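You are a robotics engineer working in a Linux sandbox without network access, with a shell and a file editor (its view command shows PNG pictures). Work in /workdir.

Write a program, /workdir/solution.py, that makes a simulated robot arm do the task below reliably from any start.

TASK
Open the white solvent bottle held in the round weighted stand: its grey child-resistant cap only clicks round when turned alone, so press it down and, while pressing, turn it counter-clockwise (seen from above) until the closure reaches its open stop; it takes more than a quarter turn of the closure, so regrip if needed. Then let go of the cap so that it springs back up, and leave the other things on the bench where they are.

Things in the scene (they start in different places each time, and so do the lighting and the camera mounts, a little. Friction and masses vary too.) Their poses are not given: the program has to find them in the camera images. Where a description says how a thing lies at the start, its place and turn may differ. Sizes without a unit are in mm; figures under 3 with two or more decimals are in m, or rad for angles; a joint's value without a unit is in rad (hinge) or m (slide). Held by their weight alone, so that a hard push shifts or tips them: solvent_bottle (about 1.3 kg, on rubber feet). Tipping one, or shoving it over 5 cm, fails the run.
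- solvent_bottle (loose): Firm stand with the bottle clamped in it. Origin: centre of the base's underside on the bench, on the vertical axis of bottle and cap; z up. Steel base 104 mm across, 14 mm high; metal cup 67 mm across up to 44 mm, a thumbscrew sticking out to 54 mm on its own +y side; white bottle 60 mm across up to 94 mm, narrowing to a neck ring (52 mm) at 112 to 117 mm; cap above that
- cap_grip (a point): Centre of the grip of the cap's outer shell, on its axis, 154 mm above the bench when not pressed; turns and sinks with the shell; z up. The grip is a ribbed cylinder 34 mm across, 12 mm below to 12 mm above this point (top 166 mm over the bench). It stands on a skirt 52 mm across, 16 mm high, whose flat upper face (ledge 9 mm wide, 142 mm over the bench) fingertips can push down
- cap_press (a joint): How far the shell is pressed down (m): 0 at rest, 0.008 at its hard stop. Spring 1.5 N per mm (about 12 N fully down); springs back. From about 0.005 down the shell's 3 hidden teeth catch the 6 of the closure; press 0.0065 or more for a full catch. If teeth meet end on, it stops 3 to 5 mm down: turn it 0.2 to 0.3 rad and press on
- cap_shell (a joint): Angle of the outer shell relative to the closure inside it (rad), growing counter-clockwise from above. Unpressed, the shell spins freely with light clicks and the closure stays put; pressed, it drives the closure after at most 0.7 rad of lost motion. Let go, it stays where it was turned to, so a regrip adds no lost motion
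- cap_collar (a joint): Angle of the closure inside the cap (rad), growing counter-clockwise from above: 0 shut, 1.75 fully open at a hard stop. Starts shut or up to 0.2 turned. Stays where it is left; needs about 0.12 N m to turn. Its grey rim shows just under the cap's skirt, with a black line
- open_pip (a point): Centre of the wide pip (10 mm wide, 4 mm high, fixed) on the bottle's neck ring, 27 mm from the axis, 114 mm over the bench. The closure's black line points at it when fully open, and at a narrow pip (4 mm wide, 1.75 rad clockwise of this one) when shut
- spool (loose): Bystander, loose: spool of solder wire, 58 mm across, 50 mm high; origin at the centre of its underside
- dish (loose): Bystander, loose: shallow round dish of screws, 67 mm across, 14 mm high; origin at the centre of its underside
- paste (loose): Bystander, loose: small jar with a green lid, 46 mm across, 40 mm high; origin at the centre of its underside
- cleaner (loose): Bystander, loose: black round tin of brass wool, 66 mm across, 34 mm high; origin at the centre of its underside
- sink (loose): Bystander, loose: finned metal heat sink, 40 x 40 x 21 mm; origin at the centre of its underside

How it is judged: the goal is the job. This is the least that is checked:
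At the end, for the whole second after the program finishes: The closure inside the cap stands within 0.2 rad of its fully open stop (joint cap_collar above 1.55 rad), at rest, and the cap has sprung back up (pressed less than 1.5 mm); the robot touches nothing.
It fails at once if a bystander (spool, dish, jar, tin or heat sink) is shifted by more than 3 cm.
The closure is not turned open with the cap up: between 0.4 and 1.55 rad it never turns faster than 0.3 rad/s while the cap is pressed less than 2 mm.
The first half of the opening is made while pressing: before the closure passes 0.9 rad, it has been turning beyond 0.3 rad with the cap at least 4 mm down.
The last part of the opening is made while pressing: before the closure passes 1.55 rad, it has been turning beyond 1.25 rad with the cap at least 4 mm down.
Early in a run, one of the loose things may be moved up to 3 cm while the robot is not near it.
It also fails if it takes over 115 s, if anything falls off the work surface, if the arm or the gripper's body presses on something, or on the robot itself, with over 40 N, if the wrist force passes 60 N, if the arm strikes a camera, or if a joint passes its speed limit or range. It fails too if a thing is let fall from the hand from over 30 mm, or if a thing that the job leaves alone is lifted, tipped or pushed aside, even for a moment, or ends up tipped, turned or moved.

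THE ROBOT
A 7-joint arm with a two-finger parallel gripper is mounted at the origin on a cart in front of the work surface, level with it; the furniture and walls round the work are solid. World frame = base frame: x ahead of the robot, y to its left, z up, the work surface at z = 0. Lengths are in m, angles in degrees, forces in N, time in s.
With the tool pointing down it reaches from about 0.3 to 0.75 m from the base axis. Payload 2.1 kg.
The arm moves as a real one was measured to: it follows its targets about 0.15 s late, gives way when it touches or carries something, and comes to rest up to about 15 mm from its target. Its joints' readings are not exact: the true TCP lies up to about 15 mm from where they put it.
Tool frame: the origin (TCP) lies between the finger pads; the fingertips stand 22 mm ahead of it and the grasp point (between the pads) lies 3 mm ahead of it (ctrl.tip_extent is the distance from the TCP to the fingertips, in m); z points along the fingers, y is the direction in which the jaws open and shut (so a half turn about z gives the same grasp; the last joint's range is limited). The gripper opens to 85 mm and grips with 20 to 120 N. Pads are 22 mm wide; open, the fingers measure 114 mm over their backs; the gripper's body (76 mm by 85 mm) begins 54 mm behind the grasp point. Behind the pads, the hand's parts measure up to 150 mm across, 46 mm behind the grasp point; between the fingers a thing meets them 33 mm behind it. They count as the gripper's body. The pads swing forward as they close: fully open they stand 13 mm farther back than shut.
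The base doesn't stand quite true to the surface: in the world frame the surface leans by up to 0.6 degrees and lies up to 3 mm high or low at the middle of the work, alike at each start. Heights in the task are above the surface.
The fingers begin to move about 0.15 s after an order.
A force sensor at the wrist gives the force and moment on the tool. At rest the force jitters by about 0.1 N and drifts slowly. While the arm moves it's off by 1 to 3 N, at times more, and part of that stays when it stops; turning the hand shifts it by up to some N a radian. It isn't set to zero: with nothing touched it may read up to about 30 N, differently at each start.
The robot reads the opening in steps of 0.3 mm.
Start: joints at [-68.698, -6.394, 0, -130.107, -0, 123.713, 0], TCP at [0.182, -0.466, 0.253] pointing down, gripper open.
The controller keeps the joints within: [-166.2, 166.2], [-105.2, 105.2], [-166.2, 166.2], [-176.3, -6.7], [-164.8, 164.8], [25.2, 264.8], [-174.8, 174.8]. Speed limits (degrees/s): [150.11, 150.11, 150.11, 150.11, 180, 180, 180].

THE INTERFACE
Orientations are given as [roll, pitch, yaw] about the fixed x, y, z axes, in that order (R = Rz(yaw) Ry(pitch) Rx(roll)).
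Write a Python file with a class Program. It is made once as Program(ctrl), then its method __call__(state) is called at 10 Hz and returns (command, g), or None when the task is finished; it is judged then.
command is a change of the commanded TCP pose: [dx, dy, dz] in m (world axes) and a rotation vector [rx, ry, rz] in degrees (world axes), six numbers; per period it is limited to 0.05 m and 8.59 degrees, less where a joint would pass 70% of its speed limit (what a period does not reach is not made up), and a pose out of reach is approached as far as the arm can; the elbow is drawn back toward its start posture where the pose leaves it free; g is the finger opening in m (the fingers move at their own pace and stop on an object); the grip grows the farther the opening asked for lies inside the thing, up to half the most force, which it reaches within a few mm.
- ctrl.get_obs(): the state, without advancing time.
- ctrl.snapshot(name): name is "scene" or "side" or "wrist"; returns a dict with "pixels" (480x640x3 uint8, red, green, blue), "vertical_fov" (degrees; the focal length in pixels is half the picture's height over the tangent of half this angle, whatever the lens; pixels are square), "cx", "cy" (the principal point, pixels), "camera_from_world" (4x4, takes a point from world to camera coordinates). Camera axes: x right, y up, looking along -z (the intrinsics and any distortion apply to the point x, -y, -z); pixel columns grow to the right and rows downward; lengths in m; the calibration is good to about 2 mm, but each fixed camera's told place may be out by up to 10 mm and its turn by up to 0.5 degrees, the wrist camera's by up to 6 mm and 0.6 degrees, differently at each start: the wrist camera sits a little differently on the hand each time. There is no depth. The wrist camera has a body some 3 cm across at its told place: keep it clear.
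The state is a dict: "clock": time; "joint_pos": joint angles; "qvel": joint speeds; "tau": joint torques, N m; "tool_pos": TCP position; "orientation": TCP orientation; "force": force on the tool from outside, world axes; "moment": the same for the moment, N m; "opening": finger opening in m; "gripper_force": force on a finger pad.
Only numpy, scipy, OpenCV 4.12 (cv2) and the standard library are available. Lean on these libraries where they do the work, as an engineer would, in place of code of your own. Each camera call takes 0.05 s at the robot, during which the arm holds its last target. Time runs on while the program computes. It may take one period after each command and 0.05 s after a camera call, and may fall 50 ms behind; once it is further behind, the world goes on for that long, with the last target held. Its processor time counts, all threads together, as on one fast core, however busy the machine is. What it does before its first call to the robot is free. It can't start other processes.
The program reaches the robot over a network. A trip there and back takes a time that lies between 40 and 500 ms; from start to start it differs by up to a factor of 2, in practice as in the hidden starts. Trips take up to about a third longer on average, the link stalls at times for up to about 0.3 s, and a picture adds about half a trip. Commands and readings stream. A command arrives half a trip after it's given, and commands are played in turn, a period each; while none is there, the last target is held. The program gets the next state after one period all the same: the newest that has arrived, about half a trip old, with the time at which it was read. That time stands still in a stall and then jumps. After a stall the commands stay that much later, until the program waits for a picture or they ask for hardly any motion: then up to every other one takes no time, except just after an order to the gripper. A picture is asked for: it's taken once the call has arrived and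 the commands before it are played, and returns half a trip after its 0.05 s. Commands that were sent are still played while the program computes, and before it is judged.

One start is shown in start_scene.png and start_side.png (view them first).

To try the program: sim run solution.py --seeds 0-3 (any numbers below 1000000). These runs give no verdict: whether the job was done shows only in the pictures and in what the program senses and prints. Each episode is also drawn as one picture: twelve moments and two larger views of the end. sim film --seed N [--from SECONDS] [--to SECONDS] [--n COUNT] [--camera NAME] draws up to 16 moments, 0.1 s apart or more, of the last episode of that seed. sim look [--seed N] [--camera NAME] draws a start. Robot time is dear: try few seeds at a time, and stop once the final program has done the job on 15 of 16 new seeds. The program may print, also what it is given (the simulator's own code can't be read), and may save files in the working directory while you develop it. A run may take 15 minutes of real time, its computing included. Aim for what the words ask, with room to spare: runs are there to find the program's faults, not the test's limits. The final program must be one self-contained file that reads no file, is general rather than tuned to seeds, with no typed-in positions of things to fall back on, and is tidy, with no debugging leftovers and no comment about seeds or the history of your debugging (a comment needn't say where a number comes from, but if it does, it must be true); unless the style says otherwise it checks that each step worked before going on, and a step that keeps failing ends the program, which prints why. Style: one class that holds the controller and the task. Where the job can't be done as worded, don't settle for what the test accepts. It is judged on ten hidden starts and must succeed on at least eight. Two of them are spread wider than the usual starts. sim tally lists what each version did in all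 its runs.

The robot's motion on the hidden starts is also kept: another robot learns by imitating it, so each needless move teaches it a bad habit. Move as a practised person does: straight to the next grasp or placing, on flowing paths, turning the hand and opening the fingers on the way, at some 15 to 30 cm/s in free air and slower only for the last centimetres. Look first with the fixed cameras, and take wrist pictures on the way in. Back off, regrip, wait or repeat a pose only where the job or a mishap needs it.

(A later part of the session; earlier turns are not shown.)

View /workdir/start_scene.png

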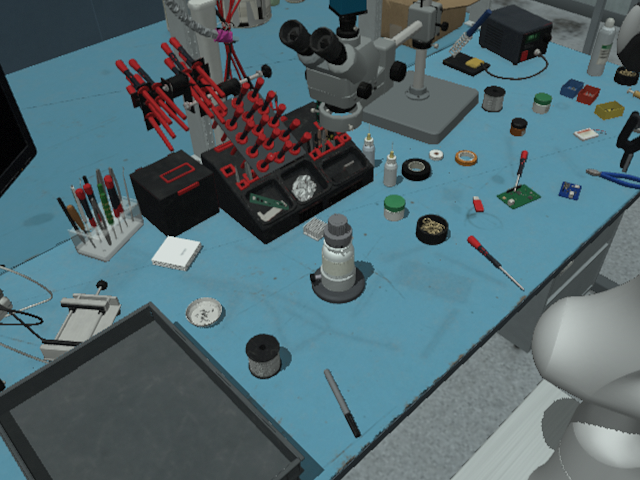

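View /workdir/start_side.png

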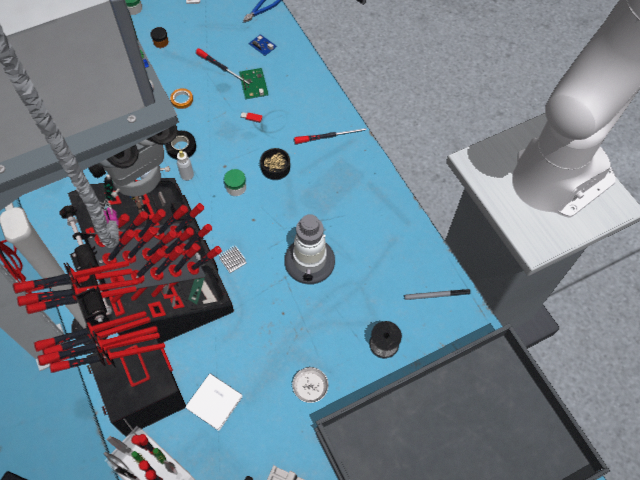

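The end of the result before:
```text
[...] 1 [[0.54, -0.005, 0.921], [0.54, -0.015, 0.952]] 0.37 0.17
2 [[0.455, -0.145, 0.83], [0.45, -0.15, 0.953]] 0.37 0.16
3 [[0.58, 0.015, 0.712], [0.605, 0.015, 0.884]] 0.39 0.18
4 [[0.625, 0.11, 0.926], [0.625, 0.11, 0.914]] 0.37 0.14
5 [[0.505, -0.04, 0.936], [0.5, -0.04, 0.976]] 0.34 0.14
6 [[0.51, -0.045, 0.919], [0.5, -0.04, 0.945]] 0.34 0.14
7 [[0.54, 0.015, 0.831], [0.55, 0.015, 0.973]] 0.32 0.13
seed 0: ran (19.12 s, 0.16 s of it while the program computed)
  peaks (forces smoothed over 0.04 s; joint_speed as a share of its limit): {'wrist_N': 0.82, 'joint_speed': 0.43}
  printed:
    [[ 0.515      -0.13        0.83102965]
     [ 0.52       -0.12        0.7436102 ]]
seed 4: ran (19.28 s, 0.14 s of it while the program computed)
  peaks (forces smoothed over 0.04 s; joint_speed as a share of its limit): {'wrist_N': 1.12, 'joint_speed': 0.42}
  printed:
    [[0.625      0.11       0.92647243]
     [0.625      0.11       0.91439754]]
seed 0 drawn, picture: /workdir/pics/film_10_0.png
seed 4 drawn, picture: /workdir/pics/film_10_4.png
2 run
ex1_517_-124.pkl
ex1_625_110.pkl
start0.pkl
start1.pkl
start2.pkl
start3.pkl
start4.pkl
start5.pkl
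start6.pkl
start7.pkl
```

```bash
cd /workdir; python3 -c "import matplotlib; print(matplotlib.__version__)"; python3 - <<'E'
import pickle,cv2,numpy as np
np.set_printoptions(precision=1,suppress=True,linewidth=200)
rows=[]
for f in('ex1_517_-124','ex1_625_110'):
    log,shots=pickle.load(open(f'data/{f}.pkl','rb'))
    for i,(st,p,y) in enumerate(log):
        if f=='ex1_517_-124' or i%4==0: print(i,'%.2f'%st['clock'],p*1e3,'%.1f'%y,(st['tool_pos']-p)*1e3,np.round([(st['orientation'][0]%360-180),st['orientation'][1],st['orientation'][2]-y],2),st['force'],st['moment']*100)
    rows.append(np.hstack([s[0]['pixels'][:,:,::-1] for s in (shots[1],shots[3],shots[5])]))
    for s in shots: print(s[2],s[1]['clock'],s[1]['tool_pos']*1e3,(np.linalg.inv(s[0]['camera_from_world'])[:3,3]-s[1]['tool_pos'])*1e3)
cv2.imwrite('pics/w.png',np.vstack(rows))
E
```

View /workdir/pics/w.png

```text
0 0.00 [ 182.1 -465.9  253. ] -68.7 [-0.5  0.1 -2.1] [-0.   0.3  0. ] [ 2.6  4.8 -8.1] [15.  -0.7  4.2]
1 1.08 [ 183.1 -464.9  253. ] -68.7 [-1.5 -0.8 -2.1] [0.  0.3 0. ] [ 2.6  4.7 -8.1] [14.6 -0.7  4.3]
2 1.18 [ 185.5 -462.5  253. ] -68.7 [-3.9 -3.3 -2.1] [0.  0.3 0. ] [ 2.6  4.6 -8.1] [14.5 -1.3  3.9]
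3 1.28 [ 189.8 -458.1  252.9] -68.7 [-8.2 -7.7 -2. ] [0.  0.3 0. ] [ 2.6  4.7 -8.1] [15.6 -0.1  4. ]
4 1.38 [ 196.4 -451.4  252.9] -68.7 [-14.7 -14.3  -2. ] [-0.   0.3  0. ] [ 2.7  4.7 -8.1] [15.1  0.2  3.8]
5 1.47 [ 205.3 -442.3  252.8] -68.7 [-23.6 -23.4  -1.9] [-0.   0.3  0. ] [ 2.4  4.8 -8. ] [14.1  1.5  4.8]
6 1.57 [ 216.7 -430.7  252.7] -68.7 [-33.9 -34.6  -1.8] [-0.   0.3  0.1] [ 1.8  4.7 -8.2] [14.   5.1  4.6]
7 1.66 [ 230.5 -416.7  252.6] -68.7 [-44.6 -47.2  -1.9] [-0.1  0.3  0.6] [ 2.2  4.5 -7.8] [12.7  5.3  4.8]
8 1.77 [ 246.6 -400.3  252.4] -68.7 [-53.8 -59.2  -3.2] [-0.1  0.5  1.1] [ 1.6  5.2 -8.7] [9.6 4.3 4.3]
9 1.88 [ 264.7 -382.   252.3] -68.7 [-61.4 -69.6  -4.7] [-0.2  0.7  1.3] [ 2.2  4.1 -8.3] [9.3 3.  4. ]
10 1.99 [ 284.4 -361.9  252.1] -68.7 [-66.8 -76.9  -5.2] [-0.4  0.8  1.5] [ 2.2  4.6 -8.1] [8.7 2.6 4.9]
11 2.08 [ 305.4 -340.6  251.9] -68.7 [-75.1 -85.9  -4.7] [-0.5  0.9  1.6] [ 2.1  4.4 -8.2] [11.8 -1.2  4.3]
12 2.18 [ 327.4 -318.3  251.7] -68.7 [-82.7 -93.2  -3.9] [-0.5  0.9  1.7] [ 0.8  4.5 -8.5] [7.3 2.8 4.3]
13 2.29 [ 349.8 -295.5  251.5] -68.7 [-86.2 -96.4  -3.4] [-0.5  0.9  1.7] [ 2.5  4.8 -7.6] [9.  3.3 5.1]
14 2.38 [ 372.1 -272.7  251.3] -68.7 [ -90.  -100.    -3.2] [-0.5  0.9  1.8] [ 1.4  3.7 -8.9] [10.   1.   3.9]
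15 2.48 [ 394.1 -250.4  251.1] -68.7 [-90.5 -99.7  -2.9] [-0.6  0.9  1.9] [ 1.7  4.3 -8.4] [12.2 -1.3  4.1]
16 2.58 [ 415.1 -229.1  250.9] -68.7 [-91.6 -99.6  -2.6] [-0.6  0.8  1.9] [ 1.6  4.4 -7.7] [11.5 -2.2  3.6]
17 2.68 [ 434.8 -209.   250.7] -68.7 [-87.9 -94.   -2.3] [-0.7  0.7  2. ] [ 2.5  4.5 -8.6] [ 8.9 -5.8  4.7]
18 2.78 [ 452.9 -190.7  250.6] -68.7 [-86.  -87.6  -2.8] [-0.8  0.7  2. ] [ 4.   4.8 -9.7] [12.4 -5.2  4.6]
19 2.88 [ 469.  -174.3  250.4] -68.7 [-83.5 -79.6  -2.6] [-0.9  0.5  1.9] [ 2.5  3.8 -8.2] [16.6 -3.8  4.2]
20 2.98 [ 482.8 -160.3  250.3] -68.7 [-78.8 -71.   -0.8] [-1.   0.   1.9] [ 2.3  4.  -7.6] [17.7 -2.2  3.9]
21 3.08 [ 494.2 -148.7  250.2] -68.7 [-73.2 -63.3   0.9] [-0.8 -0.3  1.9] [ 2.4  6.4 -7.1] [19.7 -2.7  4.6]
22 3.19 [ 503.1 -139.6  250.1] -68.7 [-61.2 -49.9   1.5] [-0.5 -0.3  1.7] [ 2.3  4.4 -7.6] [17.7 -4.3  4. ]
23 3.28 [ 509.7 -132.9  250.1] -68.7 [-52.5 -40.7   1. ] [-0.1 -0.   1.5] [ 3.1  4.7 -8.3] [17.9 -3.8  4. ]
24 3.38 [ 514.  -128.5  250. ] -68.7 [-41.9 -30.4   0.2] [0.2 0.3 1.4] [ 2.4  4.9 -8.7] [18.1 -4.7  4.9]
25 3.49 [ 516.4 -126.1  250. ] -68.7 [-30.6 -20.4  -0.6] [0.3 0.4 1.3] [ 2.8  5.7 -8.7] [15.8 -4.   4.5]
26 3.58 [ 517.4 -125.1  250. ] -68.7 [-22.  -13.2  -1.2] [0.4 0.4 1.2] [ 2.7  5.  -8.2] [16.  -4.7  3.8]
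27 3.68 [ 517.5 -125.   250. ] -68.7 [-14.1  -6.3  -1.8] [0.5 0.4 1.2] [ 2.7  5.  -7.9] [15.8 -5.1  4.2]
28 3.78 [ 517.5 -125.   250. ] -68.7 [-8.2 -1.2 -2.2] [0.5 0.4 1.2] [ 2.8  4.8 -7.7] [16.3 -4.7  4.1]
29 4.19 [ 517.5 -125.   250. ] -68.7 [-2.5  1.3 -2.6] [0.6 0.4 1.1] [ 2.3  4.9 -8.1] [13.4 -1.6  4. ]
30 4.29 [ 517.5 -125.   250. ] -68.7 [-2.5  1.4 -2.6] [0.6 0.4 1.1] [ 2.3  5.  -8.2] [13.7 -1.7  4.4]
31 4.39 [ 517.5 -125.   250. ] -68.7 [-2.5  1.5 -2.6] [0.6 0.4 1.1] [ 2.3  5.  -8.3] [14.3 -1.4  4.6]
32 4.47 [ 517.5 -125.   250. ] -68.7 [-2.5  1.5 -2.6] [0.6 0.4 1.1] [ 2.3  5.  -8.4] [13.3 -1.1  4.7]
33 4.58 [ 517.5 -125.   250. ] -68.7 [-2.5  1.4 -2.6] [0.6 0.4 1.1] [ 2.4  5.  -8.2] [11.8 -1.   4.5]
34 4.69 [ 517.5 -125.   250. ] -68.7 [-2.5  1.4 -2.5] [0.6 0.4 1.1] [ 2.2  4.9 -8.2] [14.  -1.3  4.3]
35 4.80 [ 517.5 -125.   250. ] -68.7 [-2.5  1.4 -2.5] [0.6 0.4 1.1] [ 2.3  5.  -8.3] [12.9 -0.2  4.8]
36 4.90 [ 517.5 -125.   250. ] -68.7 [-2.5  1.5 -2.4] [0.6 0.4 1.1] [ 2.4  5.  -8.3] [12.6 -0.3  5. ]
37 4.99 [ 517.5 -125.   250. ] -68.7 [-2.5  1.5 -2.4] [0.6 0.4 1.1] [ 2.4  4.8 -8.2] [13.5 -0.1  4.7]
38 5.10 [ 517.5 -125.   249.3] -68.7 [-2.5  1.5 -1.6] [0.6 0.4 1.1] [ 2.3  4.9 -8.3] [12.5 -1.   4.7]
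39 5.50 [ 517.5 -125.   245.3] -68.7 [-2.5  1.6  2.3] [0.6 0.4 1.1] [ 2.2  4.8 -8.3] [13.3 -0.8  3.8]
40 5.59 [ 517.5 -125.   237.6] -68.7 [-2.4  1.6 10. ] [0.6 0.4 1.1] [ 2.1  4.9 -8.3] [13.2 -1.5  3.9]
41 5.69 [ 517.5 -125.   227.5] -68.7 [-2.5  1.6 20.1] [0.6 0.4 1.1] [ 2.3  4.8 -8. ] [11.8 -1.4  5.4]
42 5.78 [ 517.5 -125.   217.4] -68.7 [-2.6  1.5 29.7] [0.6 0.4 1.1] [ 2.4  4.6 -7.8] [12.4 -1.4  4.9]
43 5.90 [ 517.5 -125.   209.7] -68.7 [-3.   1.6 34.5] [0.3 0.6 1.1] [ 2.3  4.1 -7. ] [12.4 -2.7  3.5]
44 5.99 [ 517.5 -125.   205.7] -68.7 [-3.8  1.8 32.8] [-0.1  1.   1.1] [ 3.1  5.5 -7.1] [12.8 -2.8  4.2]
45 6.10 [ 517.5 -125.   205. ] -68.7 [-3.7  1.8 22.7] [-0.4  1.2  1. ] [ 2.8  5.4 -7.2] [12.2 -5.1  3.3]
46 6.20 [ 517.5 -125.   205. ] -68.7 [-3.4  1.7 11.4] [-0.5  1.4  1. ] [ 2.4  4.7 -8.1] [11.2 -5.7  4.1]
47 6.27 [ 517.5 -125.   205. ] -68.7 [-3.1  1.7  5.2] [-0.5  1.5  1. ] [ 1.7  4.4 -8.6] [11.7 -5.   3.9]
48 6.39 [ 517.5 -125.   205. ] -68.7 [-2.4  1.7 -1.6] [-0.5  1.5  1. ] [ 2.5  4.7 -8.6] [10.9 -7.6  5. ]
49 6.49 [ 517.5 -125.   205. ] -68.7 [-1.9  1.6 -2.6] [-0.5  1.5  1. ] [ 2.1  4.9 -8.2] [11.2 -4.4  4.5]
50 6.58 [ 517.5 -125.   205. ] -68.7 [-1.7  1.6 -2.6] [-0.5  1.4  1. ] [ 2.2  4.8 -7.8] [12.6 -5.6  2.6]
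51 6.68 [ 517.5 -125.   205. ] -68.7 [-1.6  1.6 -2.6] [-0.5  1.4  1. ] [ 2.6  4.9 -8. ] [12.1 -5.6  4.3]
52 6.80 [ 517.5 -125.   205. ] -68.7 [-1.6  1.5 -2.6] [-0.5  1.4  1. ] [ 2.3  5.  -7.8] [11.9 -3.9  4.7]
53 6.88 [ 517.5 -125.   205. ] -68.7 [-1.6  1.4 -2.6] [-0.5  1.4  1. ] [ 2.3  4.9 -8. ] [11.6 -4.9  4.2]
54 6.98 [ 517.5 -125.   205. ] -68.7 [-1.6  1.4 -2.6] [-0.5  1.4  1. ] [ 2.3  5.1 -8. ] [12.9 -4.9  3.9]
55 7.09 [ 517.5 -125.   205. ] -68.7 [-1.6  1.3 -2.7] [-0.5  1.3  1. ] [ 2.2  5.1 -8.1] [12.2 -6.   4.1]
56 7.20 [ 519. -125.  205.] -68.7 [-3.1  1.3 -2.7] [-0.5  1.3  1. ] [ 2.3  5.2 -8.1] [12.5 -5.1  3.9]
57 7.61 [ 520.5 -125.   205. ] -68.7 [-4.6  1.2 -2.7] [-0.5  1.3  1. ] [ 2.5  5.  -8.1] [13.2 -6.5  3.6]
58 7.71 [ 520.5 -125.   205. ] -68.7 [-4.6  1.2 -2.8] [-0.5  1.3  1. ] [ 2.4  5.  -8. ] [13.1 -5.4  5. ]
59 7.81 [ 520.5 -125.   205. ] -68.7 [-4.5  1.2 -2.7] [-0.5  1.3  1. ] [ 2.5  5.  -8.2] [12.5 -5.7  3.8]
60 7.92 [ 520.5 -125.   205. ] -68.7 [-4.1  1.3 -2.6] [-0.5  1.2  1.1] [ 2.5  5.4 -7.9] [12.3 -7.1  3.5]
61 8.02 [ 520.5 -125.   205. ] -68.7 [-3.7  1.6 -2.5] [-0.4  1.2  1.1] [ 2.4  4.8 -7.9] [11.4 -5.7  4.3]
62 8.10 [ 520.5 -125.   205. ] -68.7 [-3.6  1.7 -2.5] [-0.4  1.1  1.1] [ 2.6  5.2 -7.9] [12.5 -5.9  3.5]
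63 8.22 [ 520.5 -125.   205. ] -68.7 [-3.6  1.6 -2.5] [-0.4  1.1  1.1] [ 2.4  5.  -7.9] [13.3 -5.3  5.3]
64 8.30 [ 520.5 -125.   205. ] -68.7 [-3.6  1.5 -2.5] [-0.4  1.1  1.1] [ 2.5  4.9 -8.1] [12.6 -5.8  3.8]
65 8.41 [ 520.5 -125.   205. ] -68.7 [-3.6  1.4 -2.5] [-0.4  1.1  1.1] [ 2.3  4.8 -7.9] [12.9 -5.4  3.7]
66 8.52 [ 520.5 -123.5  205. ] -68.7 [-3.6 -0.1 -2.6] [-0.4  1.1  1.1] [ 2.3  4.9 -8. ] [11.8 -5.5  3.8]
67 8.60 [ 520.5 -122.   205. ] -68.7 [-3.6 -1.6 -2.6] [-0.4  1.1  1.1] [ 2.4  4.9 -7.9] [12.5 -3.5  5.1]
68 8.71 [ 520.5 -122.   205. ] -68.7 [-3.6 -1.6 -2.6] [-0.4  1.1  1.1] [ 2.4  4.8 -7.9] [13.1 -6.   4.7]
69 8.81 [ 520.5 -122.   205. ] -68.7 [-3.6 -1.6 -2.6] [-0.5  1.1  1.1] [ 2.4  4.7 -8. ] [11.4 -4.4  4.3]
70 8.91 [ 520.5 -122.   205. ] -68.7 [-3.4 -0.8 -2.6] [-0.5  1.1  1.1] [ 2.3  4.5 -7.9] [10.9 -4.6  4.1]
71 9.01 [ 520.5 -122.   205. ] -68.7 [-3.1  0.8 -2.6] [-0.5  1.1  1.1] [ 2.4  4.8 -7.8] [12.  -4.4  3.3]
72 9.09 [ 520.5 -122.   205. ] -68.7 [-2.9  1.7 -2.6] [-0.5  1.1  1.1] [ 2.1  4.8 -8. ] [13.5 -6.   4.3]
73 9.21 [ 520.5 -122.   205. ] -68.7 [-2.9  1.6 -2.6] [-0.5  1.1  1.1] [ 2.1  4.4 -8.2] [12.8 -5.4  3.9]
74 9.30 [ 520.5 -122.   205. ] -68.7 [-3.   1.1 -2.6] [-0.5  1.1  1.1] [ 2.4  4.6 -8.1] [11.3 -5.2  3.9]
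75 9.41 [ 520.5 -122.   205. ] -68.7 [-3.   0.9 -2.6] [-0.5  1.   1. ] [ 2.4  4.9 -8. ] [11.5 -6.   3.7]
76 9.45 [ 519. -122.  205.] -68.7 [-1.5  0.9 -2.6] [-0.5  1.   1. ] [ 2.5  4.8 -8.1] [11.8 -5.6  4. ]
77 9.61 [ 517.5 -122.   205. ] -68.7 [-0.   1.1 -2.6] [-0.5  1.   1.1] [ 2.6  4.7 -8. ] [12.3 -5.4  5.1]
78 9.72 [ 517.5 -122.   205. ] -68.7 [-0.   1.1 -2.7] [-0.5  1.   1.1] [ 2.4  4.7 -8.1] [12.5 -5.8  3.2]
79 9.79 [ 517.5 -122.   205. ] -68.7 [-0.   1.  -2.7] [-0.5  1.   1.1] [ 2.4  4.8 -8.1] [12.9 -5.   3.8]
80 9.91 [ 517.5 -122.   205. ] -68.7 [-0.1  0.8 -2.7] [-0.5  1.   1. ] [ 2.4  4.8 -8.1] [12.  -6.5  4.1]
81 10.00 [ 517.5 -122.   205. ] -68.7 [-0.1  0.5 -2.7] [-0.5  1.   1. ] [ 2.4  4.8 -8. ] [12.1 -5.2  3.6]
82 10.10 [ 517.5 -122.   205. ] -68.7 [-0.2  0.2 -2.7] [-0.5  1.   1. ] [ 2.4  4.7 -7.9] [13.1 -5.4  3. ]
83 10.20 [ 517.5 -122.   205. ] -68.7 [-0.2  0.2 -2.7] [-0.5  1.   1. ] [ 2.4  4.8 -8. ] [12.9 -5.5  4.3]
84 10.32 [ 517.5 -122.   205. ] -68.7 [-0.2  0.3 -2.7] [-0.5  1.   1. ] [ 2.4  4.7 -8. ] [12.6 -4.7  3.6]
85 10.41 [ 517.5 -122.   205. ] -68.7 [-0.2  0.3 -2.7] [-0.5  1.   1. ] [ 2.4  4.9 -7.9] [12.7 -5.3  5.5]
86 10.48 [ 517.5 -123.5  205. ] -68.7 [-0.2  1.8 -2.7] [-0.5  1.   1. ] [ 2.6  4.9 -8. ] [12.4 -5.8  3.2]
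87 10.61 [ 517.5 -125.   205. ] -68.7 [-0.2  3.3 -2.7] [-0.5  1.   1. ] [ 2.4  4.8 -8.1] [12.5 -5.5  4.1]
88 10.71 [ 517.5 -125.   205. ] -68.7 [-0.2  3.2 -2.7] [-0.5  1.   1. ] [ 2.5  4.8 -8. ] [13.1 -5.7  3.9]
89 10.78 [ 517.5 -125.   205. ] -68.7 [-0.2  3.2 -2.7] [-0.6  1.   1. ] [ 2.4  4.8 -7.9] [14.  -5.8  4.2]
90 10.91 [ 517.5 -125.   205. ] -68.7 [-0.4  2.6 -2.7] [-0.6  1.   0.9] [ 2.9  4.9 -8. ] [14.  -6.3  4.7]
91 11.00 [ 517.5 -125.   205. ] -68.7 [-0.7  1.3 -2.7] [-0.6  1.   0.8] [ 2.7  4.9 -8.4] [13.  -5.4  4.7]
92 11.12 [ 517.5 -125.   205. ] -68.7 [-1.   0.  -2.7] [-0.6  0.9  0.6] [ 2.2  4.5 -8.3] [11.1 -5.3  3.8]
93 11.22 [ 517.5 -125.   205. ] -68.7 [-1.   0.1 -2.7] [-0.6  0.9  0.6] [ 2.1  5.  -8.6] [12.1 -5.8  3.4]
94 11.31 [ 517.5 -125.   205. ] -68.7 [-0.9  0.5 -2.7] [-0.6  0.9  0.7] [ 2.2  4.8 -8.3] [13.7 -5.4  4.5]
95 11.39 [ 517.5 -125.   205. ] -68.7 [-0.8  0.6 -2.7] [-0.6  0.9  0.7] [ 2.2  4.9 -8.2] [14.5 -4.7  4.4]
96 11.51 [ 517.5 -125.   205. ] -68.6 [-0.9  0.6 -2.7] [-0.6  0.9  0.6] [ 2.3  4.9 -8.4] [14.2 -4.6  4.5]
97 11.61 [ 517.5 -125.   205. ] -68.0 [-0.9  0.4 -2.7] [-0.6  0.9 -0. ] [ 2.2  4.9 -8.2] [13.8 -4.5  3.9]
98 11.71 [ 517.5 -125.   205. ] -66.5 [-0.9  0.4 -2.7] [-0.6  0.9 -1.5] [ 2.3  5.  -8.1] [12.4 -4.3  4. ]
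99 11.82 [ 517.5 -125.   205. ] -63.9 [-0.9  0.5 -2.7] [-0.6  0.9 -4.2] [ 2.4  4.9 -8.3] [14.5 -5.1  4.5]
100 11.91 [ 517.5 -125.   205. ] -60.0 [-0.9  0.5 -2.7] [-0.6  0.9 -8. ] [ 2.4  4.8 -8.1] [12.8 -5.1  4.6]
101 12.01 [ 517.5 -125.   205. ] -55.1 [-0.8  0.7 -2.7] [ -0.6   0.9 -12.9] [ 2.4  4.6 -8.5] [13.  -5.7  3.9]
102 12.10 [ 517.5 -125.   205. ] -49.0 [-0.7  1.2 -2.7] [ -0.6   0.9 -18.8] [ 2.4  4.8 -8.3] [12.7 -4.9  3.7]
103 12.21 [ 517.5 -125.   205. ] -42.1 [-0.6  1.7 -2.7] [ -0.6   0.9 -24.1] [ 2.4  4.6 -7.8] [14.  -4.4  3. ]
104 12.32 [ 517.5 -125.   205. ] -34.6 [-0.6  1.6 -2.7] [ -0.5   1.  -28.5] [ 2.5  5.2 -8.3] [14.  -5.2  3. ]
105 12.42 [ 517.5 -125.   205. ] -26.9 [-0.7  1.4 -2.7] [ -0.4   1.  -32.2] [ 1.4  5.7 -8.2] [12.1 -3.7  3.8]
106 12.51 [ 517.5 -125.   205. ] -19.1 [-0.7  1.3 -2.7] [ -0.3   1.  -35.2] [ 1.7  5.9 -8.5] [12.6 -3.   3.2]
107 12.61 [ 517.5 -125.   205. ] -11.6 [-0.7  1.3 -2.7] [ -0.2   1.1 -36.6] [ 1.3  5.8 -8. ] [11.3 -2.8  3.1]
108 12.68 [ 517.5 -125.   205. ] -4.7 [-0.7  1.3 -2.7] [ -0.1   1.1 -38.4] [ 1.2  4.3 -8.2] [10.6 -1.1  2.1]
109 12.81 [ 517.5 -125.   205. ] 1.4 [-0.7  1.3 -2.7] [  0.    1.1 -35.2] [ 0.9  5.  -8.1] [ 9.8 -0.8  3.1]
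110 12.89 [ 517.5 -125.   205. ] 6.3 [-0.7  1.3 -2.7] [  0.2   1.1 -33.8] [ 0.6  4.3 -8.3] [9.2 0.2 1.7]
111 13.02 [ 517.5 -125.   205. ] 10.2 [-0.7  1.3 -2.7] [  0.3   1.  -28.2] [ 1.3  3.3 -8.6] [6.6 2.  1.9]
112 13.11 [ 517.5 -125.   205. ] 12.8 [-0.7  1.3 -2.7] [  0.5   1.  -24.2] [ 0.7  4.8 -8.2] [5.9 2.6 2.4]
113 13.22 [ 517.5 -125.   205. ] 14.3 [-0.7  1.3 -2.7] [  0.6   0.9 -18.6] [ 0.3  3.9 -7.7] [4.2 1.7 0.5]
114 13.31 [ 517.5 -125.   205. ] 14.9 [-0.7  1.3 -2.7] [  0.7   0.9 -14.1] [ 0.5  3.8 -8.4] [3.7 4.  0.8]
115 13.40 [ 517.5 -125.   205. ] 15.0 [-0.7  1.3 -2.7] [ 0.7  0.8 -9.8] [ 0.4  3.9 -8.3] [3.6 3.6 1.3]
116 13.52 [ 517.5 -125.   205. ] 15.0 [-0.7  1.3 -2.7] [ 0.8  0.8 -5.7] [-0.2  4.4 -8. ] [2.6 2.3 0.5]
117 13.61 [ 517.5 -125.   205. ] 15.0 [-0.7  1.3 -2.7] [ 0.8  0.7 -3.5] [ 0.2  3.6 -8.3] [ 1.8  3.2 -0. ]
118 13.72 [ 517.5 -125.   205. ] 15.0 [-0.7  1.3 -2.7] [ 0.8  0.7 -2.1] [ 0.   3.7 -8.3] [ 1.3  3.8 -0.9]
119 13.82 [ 517.5 -125.   205. ] 15.0 [-0.7  1.3 -2.7] [ 0.8  0.7 -1.4] [ 0.2  3.4 -8.1] [ 0.6  2.2 -0.1]
120 13.91 [ 517.5 -125.   205. ] 15.0 [-0.7  1.3 -2.7] [ 0.8  0.7 -1.2] [ 0.1  3.6 -7.9] [ 2.5  3.  -0.9]
121 14.00 [ 517.5 -125.   205. ] 15.0 [-0.7  1.3 -2.7] [ 0.8  0.7 -1.1] [ 0.1  3.7 -7.9] [1.4 2.8 0.7]
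122 14.11 [ 517.5 -125.   205. ] 15.0 [-0.7  1.3 -2.7] [ 0.8  0.7 -1.1] [ 0.   3.7 -7.9] [2.4 3.2 0.3]
123 14.21 [ 517.5 -125.   205. ] 15.0 [-0.7  1.3 -2.7] [ 0.8  0.7 -1.1] [ 0.1  3.6 -7.9] [ 1.1  2.3 -0.7]
124 14.31 [ 517.5 -125.   205. ] 15.1 [-0.7  1.3 -2.7] [ 0.8  0.7 -1.1] [ 0.1  3.6 -8. ] [ 2.5  3.  -0.7]
125 14.72 [ 517.5 -125.   205. ] 15.7 [-0.7  1.4 -2.7] [ 0.8  0.7 -1.8] [ 0.1  3.5 -8. ] [1.5 3.3 0.3]
126 14.82 [ 517.5 -125.   205. ] 17.3 [-0.7  1.4 -2.7] [ 0.8  0.7 -3.3] [ 0.1  3.7 -8.1] [1.9 3.4 1.1]
127 14.93 [ 517.5 -125.   205. ] 19.9 [-0.7  1.4 -2.7] [ 0.8  0.7 -6. ] [ 0.1  3.6 -8.2] [ 1.5  3.  -0. ]
128 15.01 [ 517.5 -125.   205. ] 23.8 [-0.7  1.4 -2.7] [ 0.8  0.7 -9.8] [-0.1  3.5 -8.1] [ 2.   3.5 -0.1]
129 15.12 [ 517.5 -125.   205. ] 28.9 [-0.6  1.5 -2.7] [  0.8   0.7 -14.4] [-0.2  3.6 -8. ] [ 0.9  3.3 -0.2]
130 15.22 [ 517.5 -125.   205. ] 35.0 [-0.7  1.5 -2.7] [  0.8   0.7 -19.5] [ 0.2  3.6 -8. ] [ 0.8  2.7 -1.3]
131 15.32 [ 517.5 -125.   205. ] 42.0 [-0.7  1.4 -2.7] [  0.9   0.7 -24.5] [-0.4  3.5 -8.5] [ 1.2  2.7 -0.1]
132 15.42 [ 517.5 -125.   205. ] 49.6 [-0.7  1.4 -2.7] [  0.9   0.6 -29.3] [-0.2  2.9 -7.5] [-0.3  2.6  0.2]
133 15.52 [ 517.5 -125.   205. ] 57.5 [-0.7  1.3 -2.7] [  0.9   0.6 -33.1] [-0.6  2.9 -8.1] [-2.1  3.8 -1.1]
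134 15.63 [ 517.5 -125.   205. ] 65.4 [-0.7  1.3 -2.7] [  1.    0.4 -34.8] [ 0.5  2.6 -8.1] [-3.2  0.2 -0.8]
135 15.72 [ 517.5 -125.   205. ] 73.0 [-0.7  1.3 -2.7] [  1.    0.3 -37.1] [ 0.4  2.7 -7.5] [-4.   1.2 -1. ]
136 15.82 [ 517.5 -125.   205. ] 80.0 [-0.7  1.3 -2.7] [  1.1   0.2 -36.5] [ 0.4  2.6 -8.1] [-4.6  1.3 -1.7]
137 15.91 [ 517.5 -125.   205. ] 86.1 [-0.7  1.3 -2.7] [  1.1   0.1 -36.4] [ 0.8  2.9 -8.8] [-4.3  0.6 -0.9]
138 16.02 [ 517.5 -125.   205. ] 91.2 [-0.7  1.3 -2.7] [  1.1  -0.1 -32.4] [ 0.5  1.2 -8.1] [-7.1 -0.8 -1.1]
139 16.12 [ 517.5 -125.   205. ] 95.1 [-0.7  1.3 -2.7] [  1.1  -0.2 -29.2] [ 1.   1.7 -7.8] [-6.8 -1.7 -1.9]
140 16.23 [ 517.5 -125.   205. ] 97.7 [-0.7  1.3 -2.7] [  1.   -0.4 -24. ] [ 1.   1.2 -8.5] [-7.3 -3.5 -2.5]
141 16.32 [ 517.5 -125.   205. ] 99.3 [-0.7  1.3 -2.7] [  1.   -0.5 -18.9] [ 1.2  1.2 -8.1] [-6.6 -4.  -0.6]
142 16.40 [ 517.5 -125.   205. ] 99.9 [-0.7  1.3 -2.7] [  0.9  -0.6 -15.2] [ 0.   0.6 -7.9] [-8.5 -5.8 -1.3]
143 16.52 [ 517.5 -125.   205. ] 100.0 [-0.7  1.3 -2.7] [ 0.9 -0.7 -9.3] [ 0.9  1.5 -8. ] [-9.6 -7.  -0.5]
144 16.60 [ 517.5 -125.   205. ] 100.0 [-0.7  1.3 -2.7] [ 0.8 -0.7 -6.6] [ 0.8  0.9 -8.2] [-8.5 -7.8 -1.3]
145 16.73 [ 517.5 -125.   205. ] 100.0 [-0.7  1.3 -2.7] [ 0.8 -0.7 -3.5] [ 1.2  1.5 -8.4] [-8.6 -8.6 -2. ]
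146 16.82 [ 517.5 -125.   205. ] 100.0 [-0.7  1.3 -2.7] [ 0.8 -0.8 -2.2] [ 1.5  1.1 -8.2] [-8.  -8.3 -1. ]
147 16.90 [ 517.5 -125.   205. ] 100.0 [-0.7  1.3 -2.7] [ 0.8 -0.8 -1.6] [ 1.7  0.9 -8.1] [-9.4 -9.3 -0.4]
148 17.02 [ 517.5 -125.   205. ] 100.0 [-0.7  1.3 -2.7] [ 0.8 -0.8 -1.2] [ 1.3  0.8 -8.1] [-10.1  -8.2  -1.2]
149 17.12 [ 517.5 -125.   205. ] 100.0 [-0.7  1.3 -2.7] [ 0.8 -0.8 -1.1] [ 1.4  0.8 -8. ] [-8.8 -9.4 -0.4]
150 17.23 [ 517.5 -125.   205. ] 100.0 [-0.7  1.3 -2.7] [ 0.8 -0.8 -1.1] [ 1.3  0.7 -8. ] [-9.6 -8.2 -0.7]
151 17.33 [ 517.5 -125.   205. ] 100.0 [-0.7  1.3 -2.7] [ 0.8 -0.8 -1.1] [ 1.3  0.9 -8.2] [-9.7 -9.1 -0.6]
0 0.9917 [ 181.6 -465.7  250.9] [-31.7  69.5 122.1]
28 4.0917 [ 515.  -123.4  247.3] [-34.7  68.6 122.3]
38 5.3917 [ 515.  -123.5  247.7] [-34.1  68.1 122.2]
56 7.5167 [ 515.9 -123.8  202.3] [-31.1  67.3 123.5]
124 14.6083 [ 516.8 -123.7  202.3] [-71.7 -24.1 122.6]
152 17.75 [ 516.8 -123.7  202.3] [ 18.1 -76.6 120.6]
0 0.00 [ 182.2 -465.8  253. ] -68.7 [-0.6  0.  -2.1] [0.  0.3 0. ] [-5.8 -0.5 -1.7] [-1.9 15.4  5.5]
4 1.32 [ 201.  -441.4  252.9] -68.7 [-19.4 -24.4  -2. ] [0.  0.3 0. ] [-5.8 -0.5 -1.7] [-2.3 15.7  5. ]
8 1.75 [ 267.3 -355.1  252.4] -68.7 [-69.5 -97.9  -5. ] [-0.2  0.8  1.2] [-5.6 -2.4 -2.2] [-11.5  19.6   4.5]
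12 2.16 [ 373.9 -216.4  251.7] -68.7 [-104.5 -151.2   -4.1] [-0.4  1.1  1.9] [-7.4 -1.3 -1.1] [-10.7  19.2   4.3]
16 2.55 [489.8 -65.8 250.9] -68.7 [-120.7 -163.1   -1.7] [-0.6  0.4  2.2] [-6.3 -1.7 -1.6] [-5.6 14.3  4.8]
20 2.95 [579.1  50.4 250.3] -68.7 [-109.8 -121.7    4.8] [ 0.1 -0.9  1.9] [-6.   2.4 -1.1] [ 4.4 13.   5. ]
24 3.35 [620.4 104.  250. ] -68.7 [-55.5 -58.1   3. ] [ 1.9 -0.7  1.6] [-3.9  0.7 -1. ] [0.7 9.7 4.8]
28 3.76 [625. 110. 250.] -68.7 [-8.4 -4.5 -2.8] [1.8 0.5 1.3] [-5.3  0.3 -1.6] [-1.9 10.9  4.2]
32 4.62 [625. 110. 250.] -68.7 [ 1.   0.2 -4. ] [1.2 0.1 1.2] [-5.7 -0.5 -1.8] [-5.  14.   4.8]
36 5.05 [625. 110. 250.] -68.7 [ 3.  -1.2 -5.7] [ 0.9 -0.7  0.9] [-5.6 -0.1 -2. ] [-0.9 13.9  3.3]
40 5.77 [625.  110.  237.6] -68.7 [ 4.8 -0.6  5.4] [ 0.8 -0.8  0.1] [-5.7 -0.4 -1.7] [-1.9 14.3  3.3]
44 6.17 [625.  110.  205.7] -68.7 [ 2.3 -1.8 31.8] [ 0.2 -0.8 -0.2] [-5.5 -0.4 -1.4] [-2.1 10.9  4.7]
48 6.57 [625. 110. 205.] -68.7 [-2.1 -2.7 -1.3] [-1.4 -0.5 -0.3] [-5.4 -0.1 -2.1] [0.  7.6 3.9]
52 6.97 [625. 110. 205.] -68.7 [-1.2 -2.1 -3.9] [-1.3 -0.6 -0.5] [-5.3 -0.6 -1.6] [-1.9  7.8  3. ]
56 7.35 [626.5 110.  205. ] -68.7 [-2.4 -2.1 -4.8] [-1.3 -0.6 -0.5] [-5.4 -0.5 -1.5] [-0.   8.5  4.3]
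60 8.08 [628. 110. 205.] -68.7 [-3.4 -2.3 -5.5] [-1.2 -0.6 -0.5] [-5.6 -0.5 -1.8] [-1.1  8.5  3.9]
64 8.48 [628. 110. 205.] -68.7 [-2.6 -2.5 -5.3] [-1.2 -0.6 -0.5] [-5.8 -0.2 -1.7] [0.9 8.8 3.6]
68 8.88 [628. 113. 205.] -68.7 [-2.5 -5.5 -5.4] [-1.2 -0.7 -0.5] [-5.6 -0.4 -1.6] [-0.3  9.4  4.5]
72 9.28 [628. 113. 205.] -68.7 [-2.7 -2.  -5.2] [-1.1 -0.6 -0.4] [-5.6 -0.5 -1.5] [0.7 8.8 4.7]
76 9.68 [626.5 113.  205. ] -68.7 [-1.  -2.6 -5.3] [-1.2 -0.7 -0.5] [-5.6 -0.5 -1.4] [-0.9  9.2  4.1]
80 10.07 [625. 113. 205.] -68.7 [ 0.4 -2.4 -5.4] [-1.2 -0.7 -0.5] [-5.7 -0.6 -1.6] [-1.7  9.   4.1]
84 10.47 [625. 113. 205.] -68.7 [ 0.3 -2.  -5.5] [-1.2 -0.7 -0.5] [-5.8 -0.6 -1.5] [-0.6  9.9  4.8]
88 10.86 [625. 110. 205.] -68.7 [ 0.3  1.  -5.5] [-1.2 -0.7 -0.5] [-5.7 -0.5 -1.5] [0.  9.2 4.5]
92 11.28 [625. 110. 205.] -68.7 [ 0.9 -2.5 -5.3] [-1.2 -0.7 -0.6] [-5.8 -0.5 -1.4] [-1.5  9.5  3.5]
96 11.68 [625. 110. 205.] -68.6 [ 0.8 -1.8 -5.3] [-1.2 -0.7 -0.6] [-5.6 -0.3 -1.7] [-0.2  9.6  4.4]
100 12.08 [625. 110. 205.] -60.0 [ 0.8 -1.9 -5.3] [-1.2 -0.7 -9.1] [-5.4 -0.4 -1.7] [-0.7  8.3  4.6]
104 12.48 [625. 110. 205.] -34.6 [ 0.8 -1.9 -5.3] [ -1.2  -0.5 -28.1] [-5.9 -0.5 -1.9] [-0.4 10.3  3.3]
108 12.86 [625. 110. 205.] -4.7 [ 0.7 -0.7 -5.1] [ -1.2   0.1 -37.5] [-5.4 -0.2 -1.7] [ 0.2 10.8  2.1]
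112 13.26 [625. 110. 205.] 12.8 [ 0.5  1.2 -4.3] [ -0.1   1.  -25.4] [-4.7 -0.2 -1.7] [-2.5 11.7  0.9]
116 13.68 [625. 110. 205.] 15.0 [ 0.5  2.1 -3.8] [ 0.5  0.9 -6. ] [-5.  -0.3 -1.5] [-2.  14.2 -2.4]
120 14.08 [625. 110. 205.] 15.0 [ 0.4  2.1 -3.8] [ 0.6  0.9 -1.2] [-4.1 -0.7 -1.7] [-2.9 13.6 -1.8]
124 14.47 [625. 110. 205.] 15.1 [ 0.5  2.  -3.8] [ 0.6  0.9 -1. ] [-4.3 -1.  -1.4] [-2.9 12.6 -3.6]
128 15.19 [625. 110. 205.] 23.8 [ 0.6  0.9 -4.2] [ 0.3  0.9 -9.5] [-4.2 -1.  -1.9] [-2.7 12.9 -2.9]
132 15.59 [625. 110. 205.] 49.6 [ 0.6  0.9 -4.2] [  0.3   0.9 -28.2] [-4.1 -0.6 -1.6] [-1.7 13.5 -3.6]
136 15.97 [625. 110. 205.] 80.0 [ 0.5  1.3 -4.2] [  0.7   0.7 -37.4] [-4.2 -0.6 -2. ] [-2.3 15.1 -4.8]
140 16.38 [625. 110. 205.] 97.7 [ 0.6  2.3 -3.2] [  1.1  -0.2 -24.7] [-4.4  0.2 -2.2] [-6.5 17.  -3.2]
144 16.76 [625. 110. 205.] 100.0 [ 0.6  2.6 -2.8] [ 0.9 -0.6 -7. ] [-3.5  0.3 -1.9] [-6.1 16.6 -2.5]
148 17.19 [625. 110. 205.] 100.0 [ 0.5  2.6 -2.9] [ 0.8 -0.7 -1.2] [-3.9  0.4 -1.6] [-7.3 16.1 -3.1]
0 0.95 [ 181.6 -465.7  250.9] [-31.7  69.5 122.1]
28 4.25 [625.6 111.  246.3] [-37.8  67.6 122.3]
38 5.5333 [629.5 109.2 243. ] [-34.7  70.6 120.9]
56 7.6833 [624.2 108.  199.6] [-29.2  72.4 121.3]
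124 14.7833 [625.5 111.3 201. ] [-71.4 -23.2 123. ]
152 17.9083 [625.5 111.1 201.3] [ 18.3 -75.2 121.4]
Traceback (most recent call last):
  File "<string>", line 1, in <module>
    import matplotlib; print(matplotlib.__version__)
    ^^^^^^^^^^^^^^^^^
ModuleNotFoundError: No module named 'matplotlib'
```

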